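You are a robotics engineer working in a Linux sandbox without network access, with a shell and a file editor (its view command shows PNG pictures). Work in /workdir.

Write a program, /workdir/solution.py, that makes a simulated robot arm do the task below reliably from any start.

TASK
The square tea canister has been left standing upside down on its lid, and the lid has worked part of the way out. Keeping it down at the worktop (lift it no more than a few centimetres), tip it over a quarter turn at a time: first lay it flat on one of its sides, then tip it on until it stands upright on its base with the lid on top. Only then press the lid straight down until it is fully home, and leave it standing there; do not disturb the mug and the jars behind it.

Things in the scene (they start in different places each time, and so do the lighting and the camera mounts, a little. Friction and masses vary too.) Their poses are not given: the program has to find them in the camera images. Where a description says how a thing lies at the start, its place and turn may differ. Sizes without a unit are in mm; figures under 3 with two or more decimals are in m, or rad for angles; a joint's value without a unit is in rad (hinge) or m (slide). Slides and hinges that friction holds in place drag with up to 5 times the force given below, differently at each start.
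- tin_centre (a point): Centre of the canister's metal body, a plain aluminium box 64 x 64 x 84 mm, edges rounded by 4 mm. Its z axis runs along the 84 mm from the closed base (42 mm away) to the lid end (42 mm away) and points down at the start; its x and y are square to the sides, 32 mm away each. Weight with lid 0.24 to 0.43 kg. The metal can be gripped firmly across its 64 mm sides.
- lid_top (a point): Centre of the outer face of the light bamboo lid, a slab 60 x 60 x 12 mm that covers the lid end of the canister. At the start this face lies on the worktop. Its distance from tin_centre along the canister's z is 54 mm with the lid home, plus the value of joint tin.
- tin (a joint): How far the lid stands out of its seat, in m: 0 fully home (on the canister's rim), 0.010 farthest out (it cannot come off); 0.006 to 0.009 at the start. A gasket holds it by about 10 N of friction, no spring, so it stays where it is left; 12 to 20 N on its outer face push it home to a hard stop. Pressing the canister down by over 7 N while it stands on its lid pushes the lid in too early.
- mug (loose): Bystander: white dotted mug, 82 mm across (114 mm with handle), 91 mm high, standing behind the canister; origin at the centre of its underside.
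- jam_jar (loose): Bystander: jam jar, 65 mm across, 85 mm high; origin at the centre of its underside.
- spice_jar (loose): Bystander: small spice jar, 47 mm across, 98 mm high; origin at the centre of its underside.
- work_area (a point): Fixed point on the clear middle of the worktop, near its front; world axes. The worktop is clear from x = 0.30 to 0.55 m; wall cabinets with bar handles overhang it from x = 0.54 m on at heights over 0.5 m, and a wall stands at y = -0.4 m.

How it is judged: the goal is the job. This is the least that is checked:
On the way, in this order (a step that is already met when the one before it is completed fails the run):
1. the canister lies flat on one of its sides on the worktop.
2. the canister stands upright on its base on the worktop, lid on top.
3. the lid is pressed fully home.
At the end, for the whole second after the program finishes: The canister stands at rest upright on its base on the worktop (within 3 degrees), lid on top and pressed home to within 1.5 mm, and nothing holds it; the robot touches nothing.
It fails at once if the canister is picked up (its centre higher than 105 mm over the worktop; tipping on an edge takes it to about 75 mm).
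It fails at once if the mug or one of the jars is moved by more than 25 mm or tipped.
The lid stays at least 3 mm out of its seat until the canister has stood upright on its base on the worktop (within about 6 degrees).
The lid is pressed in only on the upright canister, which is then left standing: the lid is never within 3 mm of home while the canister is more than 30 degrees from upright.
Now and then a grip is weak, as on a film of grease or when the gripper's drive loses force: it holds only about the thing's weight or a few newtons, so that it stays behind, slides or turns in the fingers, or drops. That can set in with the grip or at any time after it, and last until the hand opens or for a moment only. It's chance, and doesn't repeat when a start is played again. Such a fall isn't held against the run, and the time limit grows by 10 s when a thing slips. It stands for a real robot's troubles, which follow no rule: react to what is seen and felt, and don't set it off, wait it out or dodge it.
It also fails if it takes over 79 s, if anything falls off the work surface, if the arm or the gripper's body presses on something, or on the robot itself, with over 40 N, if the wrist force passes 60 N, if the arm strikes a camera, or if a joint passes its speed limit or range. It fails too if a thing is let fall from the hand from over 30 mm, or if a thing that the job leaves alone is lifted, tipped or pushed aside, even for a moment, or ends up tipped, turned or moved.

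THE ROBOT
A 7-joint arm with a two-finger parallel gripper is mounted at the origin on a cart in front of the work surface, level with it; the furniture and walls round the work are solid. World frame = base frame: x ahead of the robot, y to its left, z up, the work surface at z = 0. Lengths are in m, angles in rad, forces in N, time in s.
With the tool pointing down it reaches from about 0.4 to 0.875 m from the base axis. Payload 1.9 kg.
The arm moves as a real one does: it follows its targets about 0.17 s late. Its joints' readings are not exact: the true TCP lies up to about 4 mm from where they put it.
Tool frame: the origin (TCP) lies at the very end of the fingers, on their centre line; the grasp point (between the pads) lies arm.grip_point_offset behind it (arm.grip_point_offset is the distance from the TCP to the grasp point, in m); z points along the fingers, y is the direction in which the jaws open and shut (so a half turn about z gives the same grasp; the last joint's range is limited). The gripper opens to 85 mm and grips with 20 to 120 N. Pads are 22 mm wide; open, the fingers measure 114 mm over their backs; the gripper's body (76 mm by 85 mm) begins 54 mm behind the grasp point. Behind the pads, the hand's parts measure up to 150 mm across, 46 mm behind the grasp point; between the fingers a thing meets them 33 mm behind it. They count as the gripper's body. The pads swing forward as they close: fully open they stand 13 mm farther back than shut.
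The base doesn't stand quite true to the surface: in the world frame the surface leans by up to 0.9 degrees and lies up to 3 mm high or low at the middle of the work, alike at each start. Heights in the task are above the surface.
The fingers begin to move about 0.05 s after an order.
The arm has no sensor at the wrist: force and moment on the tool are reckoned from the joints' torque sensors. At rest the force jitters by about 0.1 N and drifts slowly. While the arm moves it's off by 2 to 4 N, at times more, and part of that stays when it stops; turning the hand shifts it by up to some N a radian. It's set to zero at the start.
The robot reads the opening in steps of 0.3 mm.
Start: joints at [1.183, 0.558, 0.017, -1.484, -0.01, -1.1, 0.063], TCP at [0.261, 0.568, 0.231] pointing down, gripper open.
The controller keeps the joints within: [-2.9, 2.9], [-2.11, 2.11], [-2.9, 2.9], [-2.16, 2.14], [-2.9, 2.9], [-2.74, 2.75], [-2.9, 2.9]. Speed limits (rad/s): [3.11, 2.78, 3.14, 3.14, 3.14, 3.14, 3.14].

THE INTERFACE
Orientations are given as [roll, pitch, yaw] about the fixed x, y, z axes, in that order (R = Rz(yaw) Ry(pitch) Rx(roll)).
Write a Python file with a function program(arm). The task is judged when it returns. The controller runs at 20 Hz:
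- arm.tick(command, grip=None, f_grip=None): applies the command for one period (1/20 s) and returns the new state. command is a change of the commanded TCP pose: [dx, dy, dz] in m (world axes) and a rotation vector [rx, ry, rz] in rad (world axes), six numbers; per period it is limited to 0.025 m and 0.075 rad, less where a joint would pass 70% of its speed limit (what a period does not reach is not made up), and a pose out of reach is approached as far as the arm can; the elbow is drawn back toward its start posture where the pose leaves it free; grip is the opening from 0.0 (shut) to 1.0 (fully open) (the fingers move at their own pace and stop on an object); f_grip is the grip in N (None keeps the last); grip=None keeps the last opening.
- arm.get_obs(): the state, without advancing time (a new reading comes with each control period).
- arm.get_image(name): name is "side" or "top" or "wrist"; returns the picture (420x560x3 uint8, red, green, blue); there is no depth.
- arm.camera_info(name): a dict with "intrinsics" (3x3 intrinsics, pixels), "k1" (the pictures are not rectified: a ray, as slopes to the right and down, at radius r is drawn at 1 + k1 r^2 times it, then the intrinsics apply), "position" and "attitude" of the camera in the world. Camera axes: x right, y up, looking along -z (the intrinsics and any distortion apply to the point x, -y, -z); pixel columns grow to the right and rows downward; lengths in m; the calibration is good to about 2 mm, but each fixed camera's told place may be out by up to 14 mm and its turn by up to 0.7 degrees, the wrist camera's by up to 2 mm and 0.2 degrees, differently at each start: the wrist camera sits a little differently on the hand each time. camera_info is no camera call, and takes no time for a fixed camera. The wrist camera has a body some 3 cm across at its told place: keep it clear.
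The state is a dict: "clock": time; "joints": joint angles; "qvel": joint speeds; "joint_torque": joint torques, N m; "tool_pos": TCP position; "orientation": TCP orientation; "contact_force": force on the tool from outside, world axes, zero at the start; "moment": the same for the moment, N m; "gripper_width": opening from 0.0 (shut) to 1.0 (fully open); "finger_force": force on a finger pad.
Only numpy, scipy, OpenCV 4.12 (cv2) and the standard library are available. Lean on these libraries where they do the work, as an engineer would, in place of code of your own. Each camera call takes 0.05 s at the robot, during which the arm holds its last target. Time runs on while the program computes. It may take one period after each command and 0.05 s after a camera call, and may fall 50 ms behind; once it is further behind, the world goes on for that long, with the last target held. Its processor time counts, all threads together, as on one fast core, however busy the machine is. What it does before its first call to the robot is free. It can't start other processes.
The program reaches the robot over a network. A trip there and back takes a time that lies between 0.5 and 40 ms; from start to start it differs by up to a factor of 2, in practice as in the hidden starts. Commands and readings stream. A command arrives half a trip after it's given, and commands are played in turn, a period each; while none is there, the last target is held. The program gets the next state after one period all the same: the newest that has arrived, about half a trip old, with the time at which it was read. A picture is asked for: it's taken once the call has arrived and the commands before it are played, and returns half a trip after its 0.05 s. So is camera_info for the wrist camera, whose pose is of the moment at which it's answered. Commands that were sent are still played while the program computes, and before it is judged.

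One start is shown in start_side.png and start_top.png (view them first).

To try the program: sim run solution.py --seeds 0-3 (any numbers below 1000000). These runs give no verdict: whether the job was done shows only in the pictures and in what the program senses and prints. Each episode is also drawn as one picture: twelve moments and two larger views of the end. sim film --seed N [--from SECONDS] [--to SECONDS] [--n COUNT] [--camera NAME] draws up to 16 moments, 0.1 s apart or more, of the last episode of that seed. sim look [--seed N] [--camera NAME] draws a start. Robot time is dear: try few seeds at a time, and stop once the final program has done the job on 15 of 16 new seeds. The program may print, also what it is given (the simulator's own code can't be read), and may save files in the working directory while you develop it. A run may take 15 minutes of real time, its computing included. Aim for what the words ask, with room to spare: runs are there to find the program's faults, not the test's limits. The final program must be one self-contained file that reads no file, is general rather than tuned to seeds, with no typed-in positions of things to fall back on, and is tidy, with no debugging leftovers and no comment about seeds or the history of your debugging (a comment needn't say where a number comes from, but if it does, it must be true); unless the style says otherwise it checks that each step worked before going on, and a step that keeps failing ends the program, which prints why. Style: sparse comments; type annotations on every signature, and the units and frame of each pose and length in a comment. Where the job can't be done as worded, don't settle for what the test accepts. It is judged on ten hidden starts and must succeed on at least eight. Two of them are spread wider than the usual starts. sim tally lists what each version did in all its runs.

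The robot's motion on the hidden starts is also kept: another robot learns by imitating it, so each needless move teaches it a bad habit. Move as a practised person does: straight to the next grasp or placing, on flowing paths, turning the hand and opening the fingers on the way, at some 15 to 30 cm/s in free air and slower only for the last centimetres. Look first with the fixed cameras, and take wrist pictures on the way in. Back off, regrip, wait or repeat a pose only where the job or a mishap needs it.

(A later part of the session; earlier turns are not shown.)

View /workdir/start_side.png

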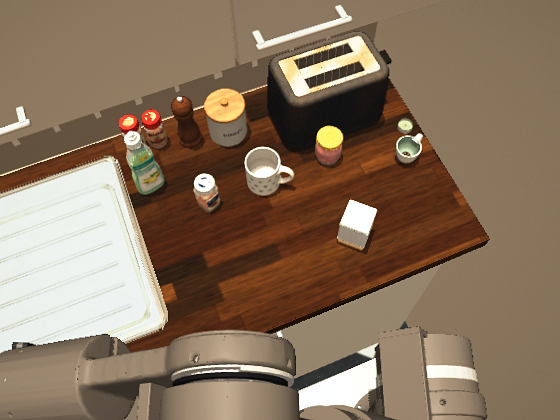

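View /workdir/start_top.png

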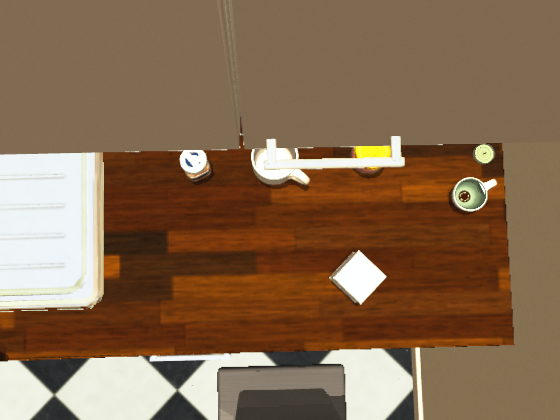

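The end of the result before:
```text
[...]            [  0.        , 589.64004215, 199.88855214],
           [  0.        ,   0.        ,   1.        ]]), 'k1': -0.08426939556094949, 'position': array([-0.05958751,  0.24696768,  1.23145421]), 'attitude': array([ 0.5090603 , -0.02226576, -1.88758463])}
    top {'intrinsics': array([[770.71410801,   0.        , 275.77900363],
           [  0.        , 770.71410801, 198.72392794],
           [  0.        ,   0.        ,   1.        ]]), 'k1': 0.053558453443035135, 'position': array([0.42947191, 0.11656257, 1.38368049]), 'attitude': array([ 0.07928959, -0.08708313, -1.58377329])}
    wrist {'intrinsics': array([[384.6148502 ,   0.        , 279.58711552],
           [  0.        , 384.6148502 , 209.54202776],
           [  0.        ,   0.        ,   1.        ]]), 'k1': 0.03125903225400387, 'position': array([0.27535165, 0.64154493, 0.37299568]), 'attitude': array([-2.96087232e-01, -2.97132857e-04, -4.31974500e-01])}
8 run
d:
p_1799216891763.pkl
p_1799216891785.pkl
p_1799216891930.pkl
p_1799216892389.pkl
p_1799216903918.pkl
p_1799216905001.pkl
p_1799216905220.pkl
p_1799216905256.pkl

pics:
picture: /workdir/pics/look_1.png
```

```bash
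cd /workdir; cat > m.py <<'E'
import pickle,glob,cv2,numpy as np
Ds=[pickle.load(open(f,'rb')) for f in sorted(glob.glob('d/p_*'))]
for n in ['top','side']:
    ims=[D[n][0][...,::-1] for D in Ds]
    cv2.imwrite(f'pics/m_{n}.png',np.vstack([np.hstack(ims[i:i+3]) for i in (0,3)]+[np.hstack(ims[6:8]+[Ds[0]['wrist'][0][...,::-1]])]))
E
python3 m.py
```

View /workdir/pics/m_top.png

View /workdir/pics/m_side.png

View /workdir/pics/look_1.png

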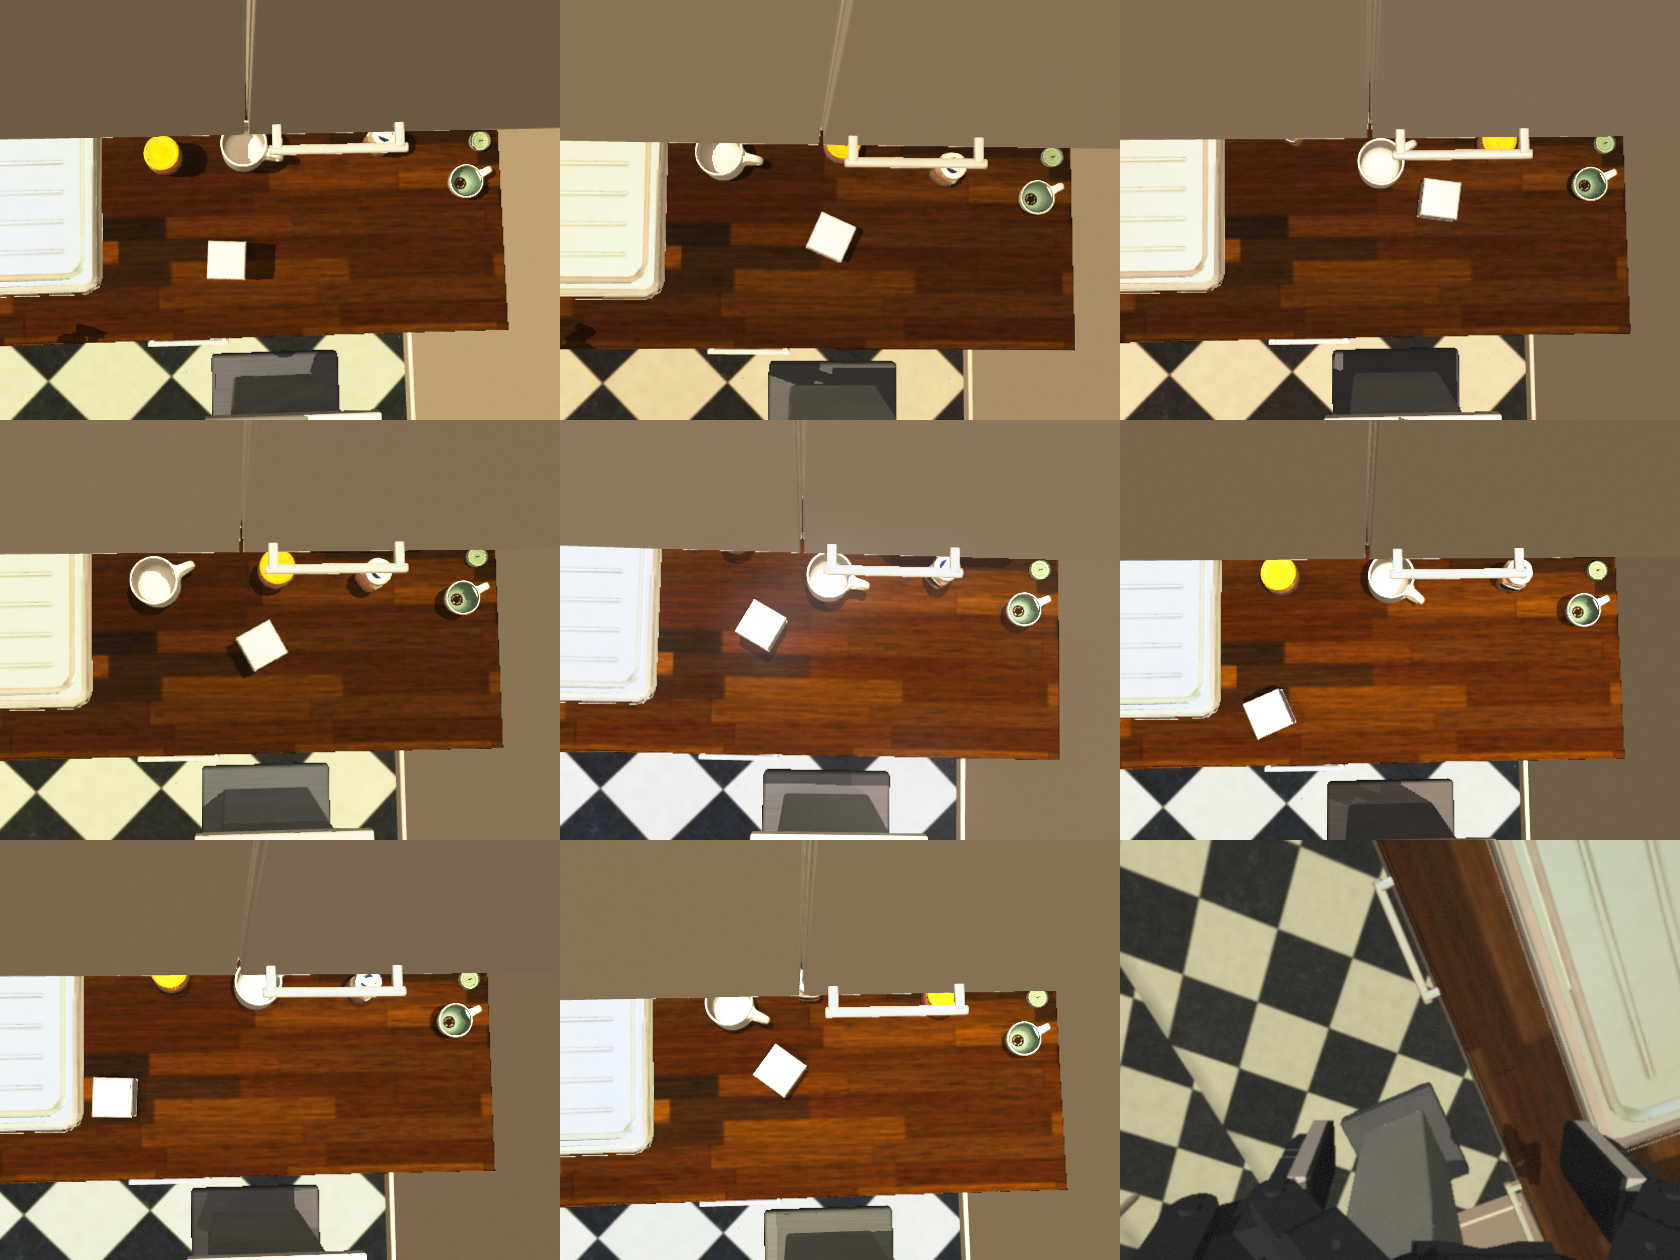

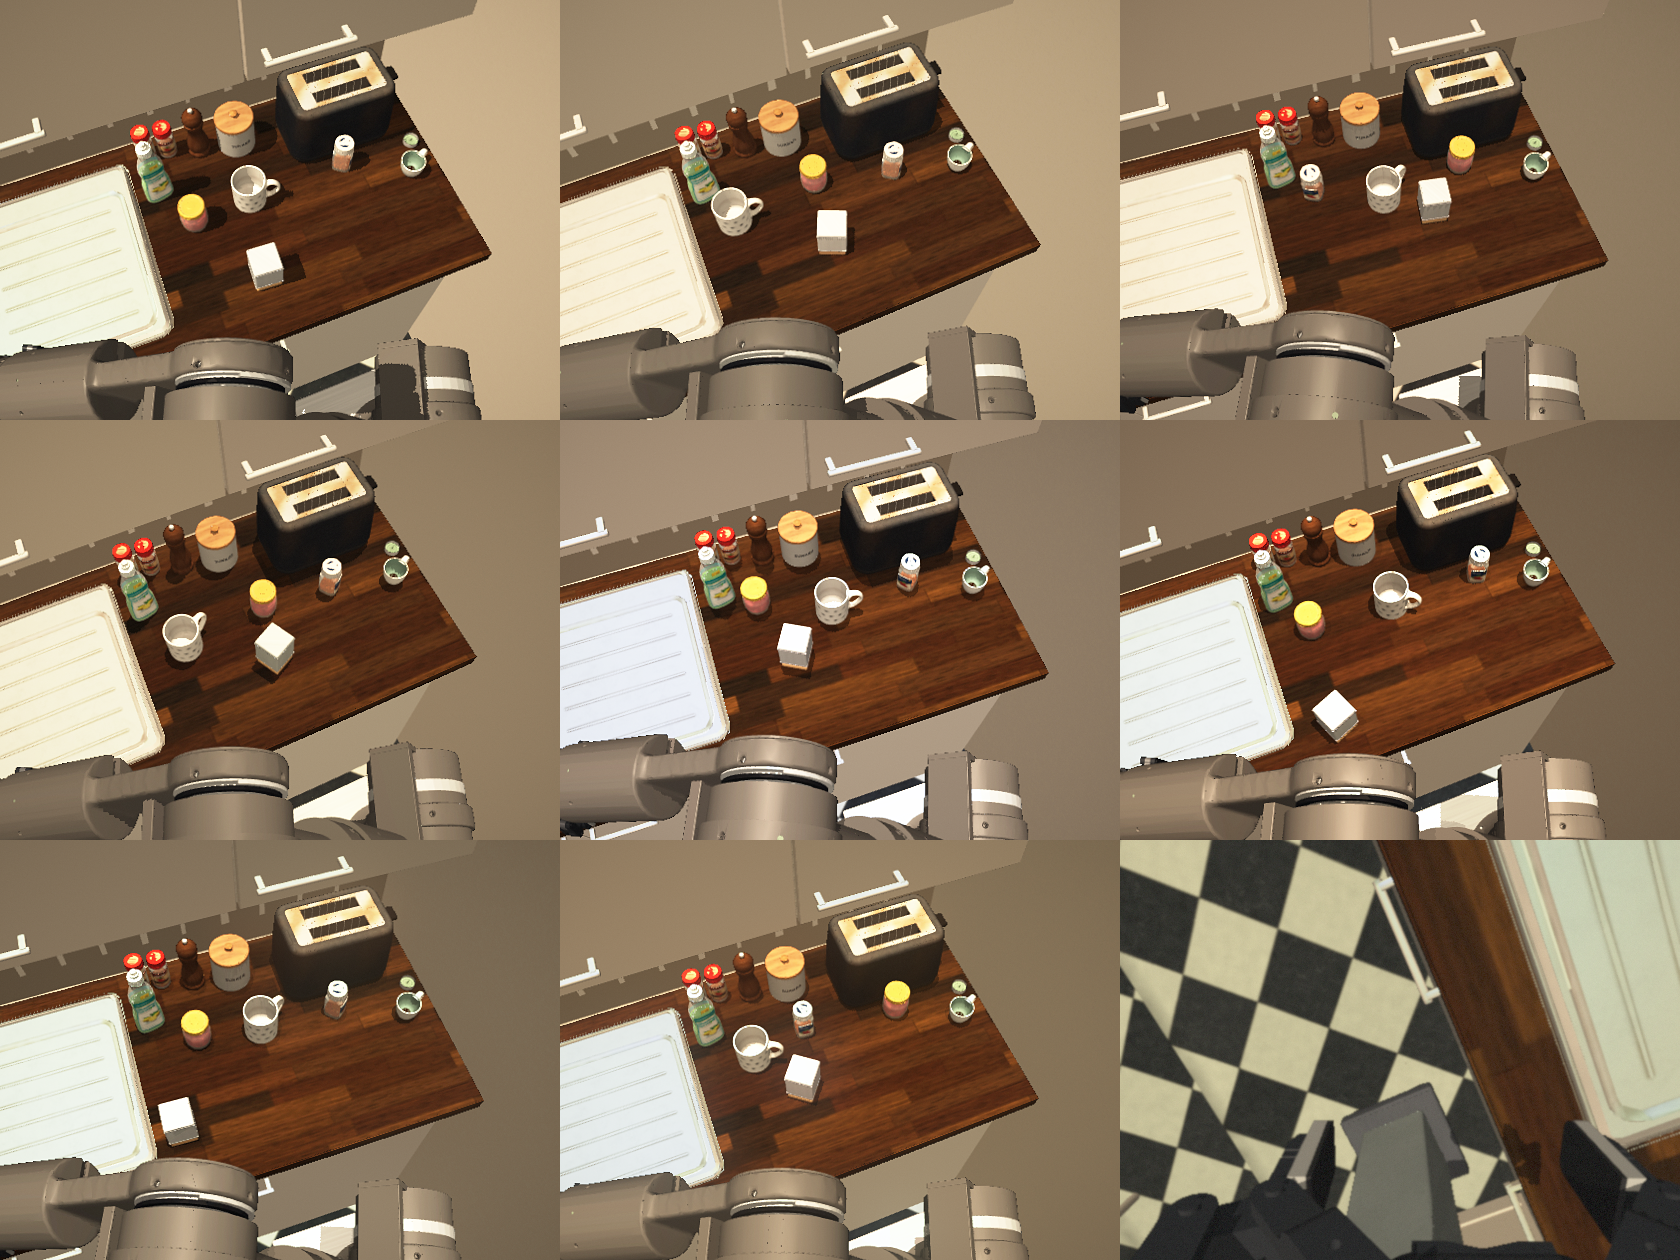

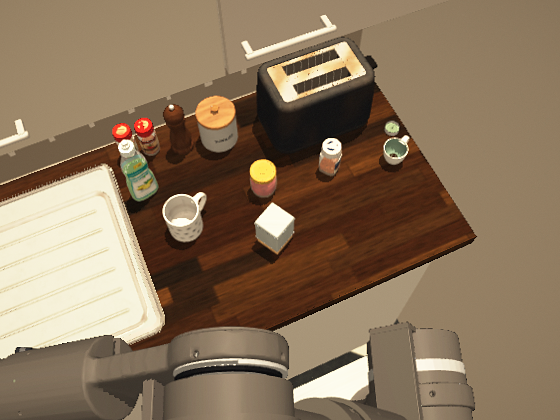

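```bash
cd /workdir; cat > g.py <<'E'
import pickle,glob,cv2,numpy as np
from scipy.spatial.transform import Rotation as Ro
Ds=[pickle.load(open(f,'rb')) for f in sorted(glob.glob('d/p_*'))]
def proj(c,P):
    q=(P-c['position'])@Ro.from_euler('xyz',c['attitude']).as_matrix()*[1,-1,-1]
    s=q[...,:2]/q[...,2:]; s=s*(1+c['k1']*(s**2).sum(-1,keepdims=True)); K=c['intrinsics']
    return s*K[0,0]+K[:2,2]
out=[]
for i,n,z in [(6,'top',0),(6,'side',0),(2,'top',0.1),(2,'side',0.1)]:
    im,c=Ds[i][n]
    X,Y=np.meshgrid(np.arange(.85,.2,-.0012),np.arange(.55,-.45,-.0012),indexing='ij')
    uv=proj(c,np.dstack([X,Y,X*0+z])).astype('f4')
    o=cv2.remap(im[...,::-1],uv,None,cv2.INTER_LINEAR).copy()
    for x in np.arange(.3,.85,.1): r=int((.85-x)/.0012); cv2.line(o,(0,r),(900,r),(255,255,0)); cv2.putText(o,'%.1f'%x,(0,r),0,.5,(255,0,0))
    for y in np.arange(-.4,.55,.1): r=int((.55-y)/.0012); cv2.line(o,(r,0),(r,900),(255,255,0)); cv2.putText(o,'%.1f'%y,(r,15),0,.5,(255,255,0))
    out.append(o)
cv2.imwrite('pics/o.png',np.vstack([np.hstack(out[:2]),np.hstack(out[2:])]))
E
python3 g.py
cat > probe2.py <<'E'
import numpy as np, cv2, pickle, time
from scipy.spatial.transform import Rotation as Ro
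def program(arm):
    o=arm.get_obs(); L=[];I=[]
    p=o['tool_pos'].copy(); R=Ro.from_euler('xyz',o['orientation'])
    def go(P,yaw,lean,T,grip=None):
        nonlocal p,R
        R1=Ro.from_euler('z',yaw)*Ro.from_euler('x',np.pi)*Ro.from_euler('y',lean)
        d=np.array(P)-p; w=(R1*R.inv()).as_rotvec(); n=int(T*20)
        s=np.linspace(0,1,n+1); s=s*s*(3-2*s)
        for k,ds in enumerate(np.r_[np.diff(s),np.zeros(8)]):
            o=arm.tick(np.r_[d*ds,w*ds],grip); L.append((o,p+d*s[min(k+1,n)]))
        p=np.array(P,float);R=R1
        print(np.round(o['tool_pos'],4),np.round(o['joints'],2),np.round(o['contact_force'],1))
        I.append([(arm.get_image(n),arm.camera_info(n),o) for n in ('wrist','side','top')])
    go([.43,.1,.22],1.57,0,2.5)
    go([.43,.1,.17],1.57,.78,1.5)
    go([.43,.1,.17],1.57,-.78,2.5)
    go([.43,.1,.2],0.8,-.6,1.5)
    go([.43,.1,.2],0,0,1.5)
    go([.43,.1,.17],-1.57,-.78,2.5,0)
    pickle.dump((L,I),open('d/k.pkl','wb'))
E
sim run probe2.py --seeds 0
```

View /workdir/pics/o.png

```text
seed 0: stopped at 10.07 s: the arm or the gripper's body pressed on something with over 40 N (arm wrist2 on wall_cab_d_c0) (10.07 s)
  peaks (forces smoothed over 0.04 s; joint_speed as a share of its limit): {'wrist_N': 0.72, 'joint_speed': 0.43}
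  printed:
    [0.4289 0.1003 0.2206] [ 0.43  0.3  -0.15 -1.96  0.06 -0.89 -1.32] [-2.5  0.2 -0.7]
    [0.4318 0.0994 0.1713] [-0.3   0.5   0.07 -2.01  0.86 -1.05 -2.42] [-2.1 -1.2  1.3]
    [0.4302 0.0993 0.1719] [ 0.98  0.75 -0.42 -1.85 -0.38 -1.1  -0.71] [-1.5 -0.5 -3.3]
seed 0 drawn, picture: /workdir/pics/film_9_0.png
1 run
```

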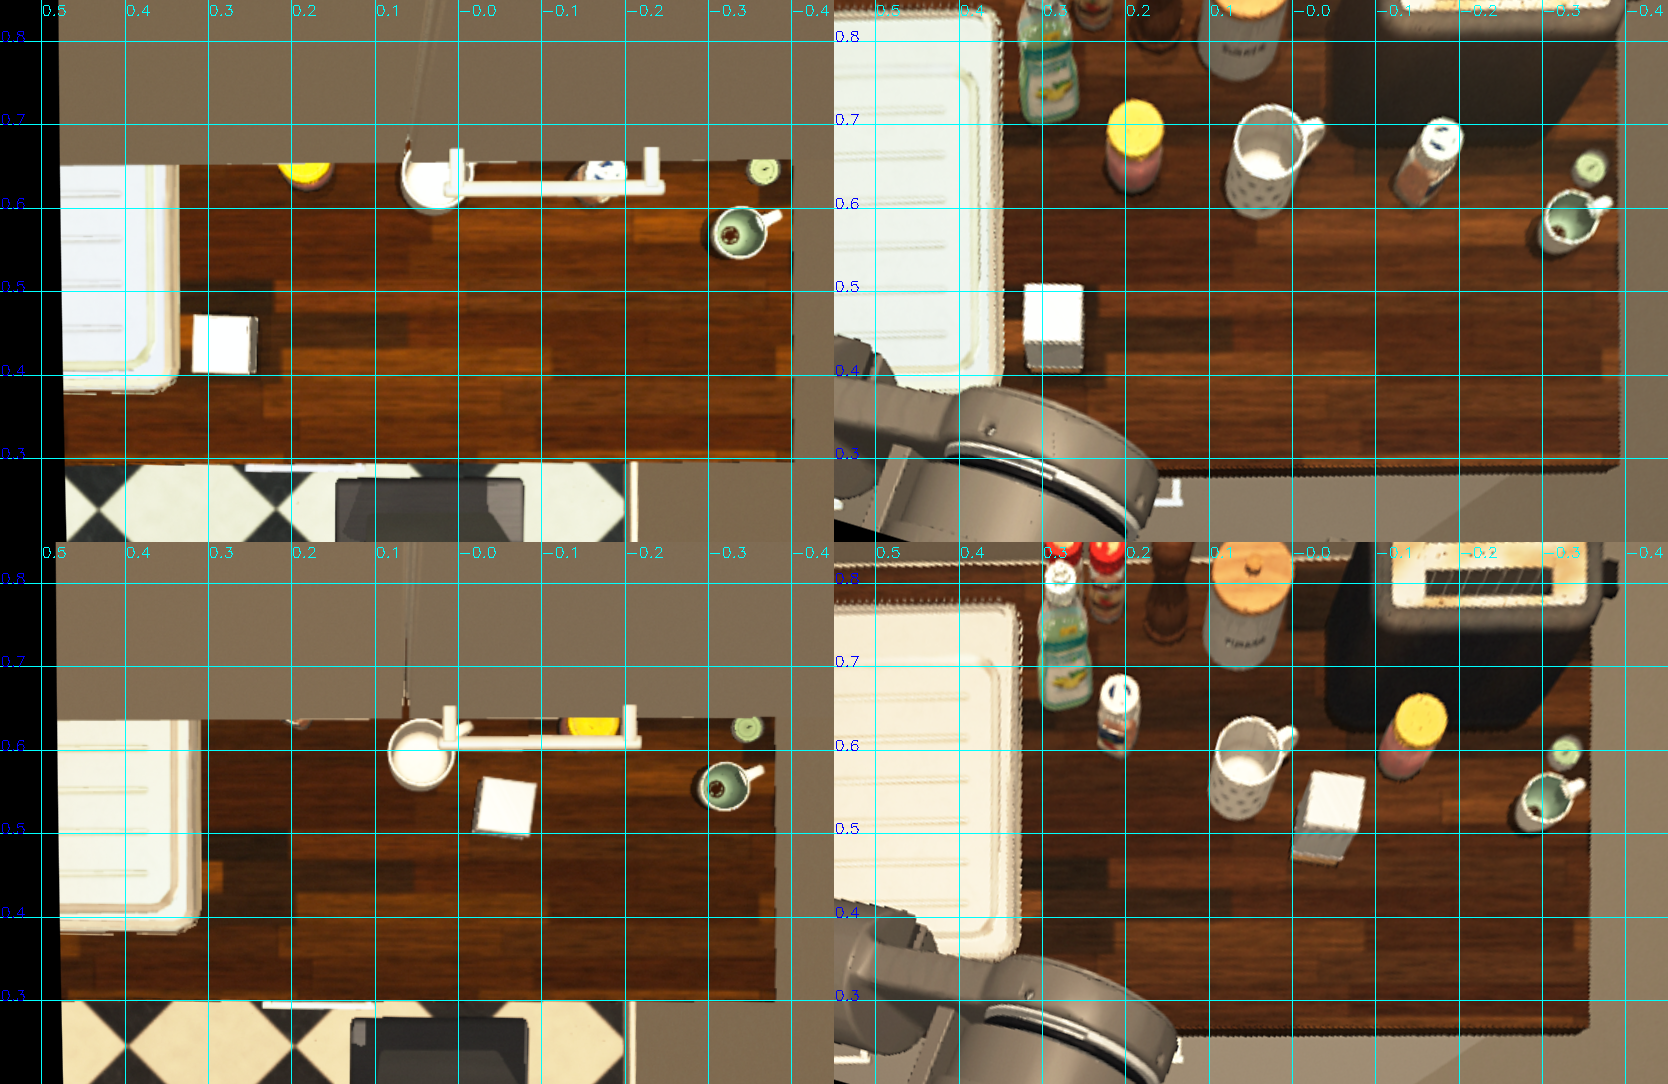

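View /workdir/pics/film_9_0.png

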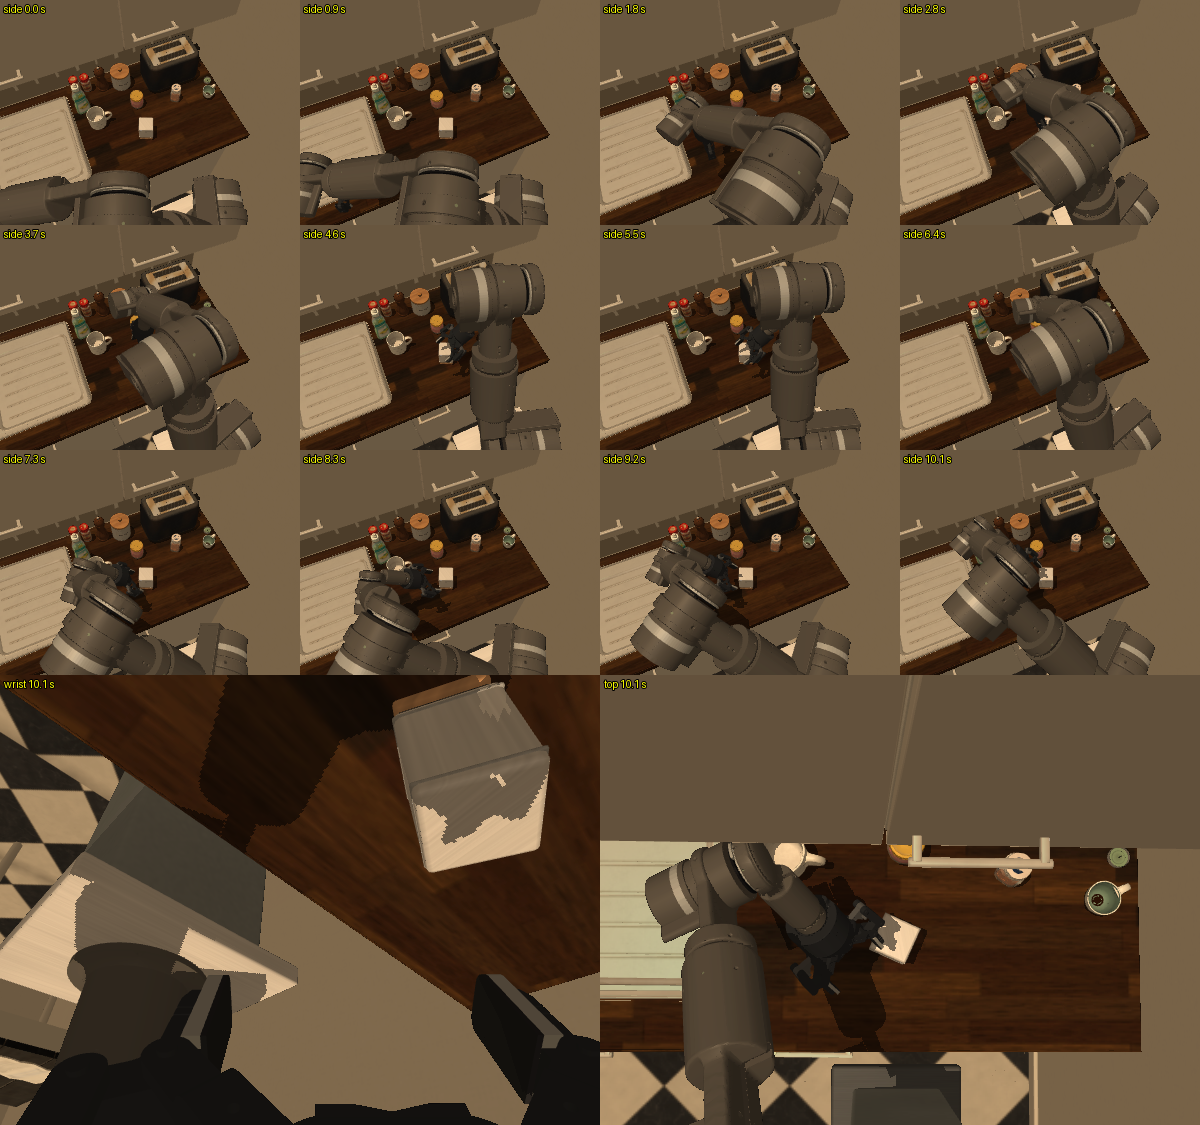

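```bash
cd /workdir; python3 - <<'E'
s=open('probe2.py').read()
a=s.index("    go([.43,.1,.22]")
s=s[:a]+'''    try:
        go([.40,.1,.2],1.57,0,2.5)
        go([.42,.06,.15],1.57,-.78,1.5)
        go([.42,.06,.15],1.57,.78,2.5)
        go([.42,.06,.17],0.7,.5,1.5)
        go([.42,.06,.17],0,0.2,1.5)
        go([.42,.06,.15],-1.57,-.78,2.5)
        go([.42,.06,.15],-1.57,.78,2.5,0)
    finally:
        pickle.dump((L,I),open('d/k.pkl','wb'))
'''
s=s.replace("        p=np.array(P,float);R=R1","        p=np.array(P,float);R=R1").replace("for n in ('wrist','side','top')])","for n in ('wrist','side','top')]); pickle.dump((L,I),open('d/k.pkl','wb'))")
open('probe2.py','w').write(s)
E
sim run probe2.py --seeds 0
cat > kin.py <<'E'
import pickle,numpy as np,cv2
from scipy.spatial.transform import Rotation as Ro
from scipy.optimize import least_squares
L,I=pickle.load(open('d/k.pkl','rb'))
Q=np.array([o['joints'] for o,_ in L]);P=np.array([o['tool_pos'] for o,_ in L]);R=Ro.from_euler('xyz',[o['orientation'] for o,_ in L])
import itertools
best=[]
for sg in itertools.product([1,-1],repeat=7):
    M=Ro.identity(len(Q));Ms=[]
    for j in range(7):
        M=M*Ro.from_rotvec(np.outer(Q[:,j]*sg[j],[0,0,1] if j%2==0 else [0,1,0]));Ms.append(M)
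    E=M.inv()*R; best.append(((E*E.mean().inv()).magnitude().max(),sg,E.mean().as_euler('xyz'),Ms))
best.sort(key=lambda b:b[0])
for b in best[:3]: print(b[:3])
Ms=best[0][3]
# offsets: base z, then per link
cols=[np.tile([0,0,1.],(len(Q),1))];names=['z0']
for j,ax in [(0,0),(0,1),(1,0),(1,2),(2,0),(2,1),(3,0),(3,2),(4,0),(4,1),(5,0),(5,2),(6,0),(6,1)]:
    cols.append(Ms[j].as_matrix()[:,:,ax]);names.append((j+1,'xyz'[ax]))
A=np.stack(cols,-1).reshape(-1,len(cols));x=np.linalg.lstsq(A,P.ravel(),rcond=None)[0]
print(list(zip(names,x.round(4))),np.abs(A@x-P.ravel()).max())
ims=[np.hstack([v[0][...,::-1] for v in i]) for i in I]
cv2.imwrite('pics/a.png',np.vstack(ims[:4]));cv2.imwrite('pics/b.png',np.vstack(ims[4:]))
E
python3 kin.py
```

View /workdir/pics/a.png

View /workdir/pics/b.png

```text
seed 0: ran (19.99 s, 0.05 s of it while the program computed)
  peaks (forces smoothed over 0.04 s; joint_speed as a share of its limit): {'wrist_N': 0.81, 'joint_speed': 0.47}
  printed:
    [0.4001 0.1007 0.2013] [ 0.46  0.28 -0.16 -2.05  0.06 -0.82 -1.31] [-1.8  0.7 -0.3]
    [0.4197 0.0598 0.151 ] [ 0.9   0.73 -0.36 -1.96 -0.47 -1.   -0.63] [-3.7 -1.5 -4.1]
    [0.4201 0.0606 0.1514] [-0.48  0.53  0.19 -2.05  0.78 -1.02 -2.45] [-1.7  0.1  2.4]
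    [0.4209 0.0604 0.1721] [ 0.57  0.52 -0.9  -2.15  1.34 -0.81 -1.96] [ 1.6 -0.5  2.2]
    [0.4191 0.0582 0.1706] [ 0.99  0.85 -1.24 -1.99  1.11 -0.91 -0.79] [ 1.6 -1.9 -1.3]
    [0.4217 0.0611 0.1516] [ 0.01  0.72 -0.52 -1.91  1.06 -1.33  0.43] [-0.4 -6.9 -2.7]
    [0.4204 0.0625 0.1503] [ 1.19  1.02 -0.86 -1.84  0.03 -0.92  2.03] [-0.8 -8.4  2.9]
seed 0 drawn, picture: /workdir/pics/film_10_0.png
1 run
(np.float64(1.3680378641905871e-15), (1, 1, 1, -1, 1, -1, 1), array([-4.44089210e-16,  0.00000000e+00,  3.14157718e+00]))
(np.float64(1.023549052475354), (1, 1, 1, 1, -1, -1, -1), array([-2.89254261,  0.31173577, -0.27121462]))
(np.float64(1.2559726545697287), (1, 1, 1, 1, -1, 1, 1), array([-0.2330473 ,  0.24663013, -2.78986826]))
[('z0', np.float64(0.3014)), ((1, 'x'), np.float64(0.0)), ((1, 'y'), np.float64(0.09)), ((2, 'x'), np.float64(-0.0)), ((2, 'z'), np.float64(0.5098)), ((3, 'x'), np.float64(0.0)), ((3, 'y'), np.float64(-0.0698)), ((4, 'x'), np.float64(-0.0)), ((4, 'z'), np.float64(0.3957)), ((5, 'x'), np.float64(-0.0)), ((5, 'y'), np.float64(-0.054)), ((6, 'x'), np.float64(0.0)), ((6, 'z'), np.float64(0.3224)), ((7, 'x'), np.float64(-0.0)), ((7, 'y'), np.float64(-0.0))] 9.43689570931383e-16
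```

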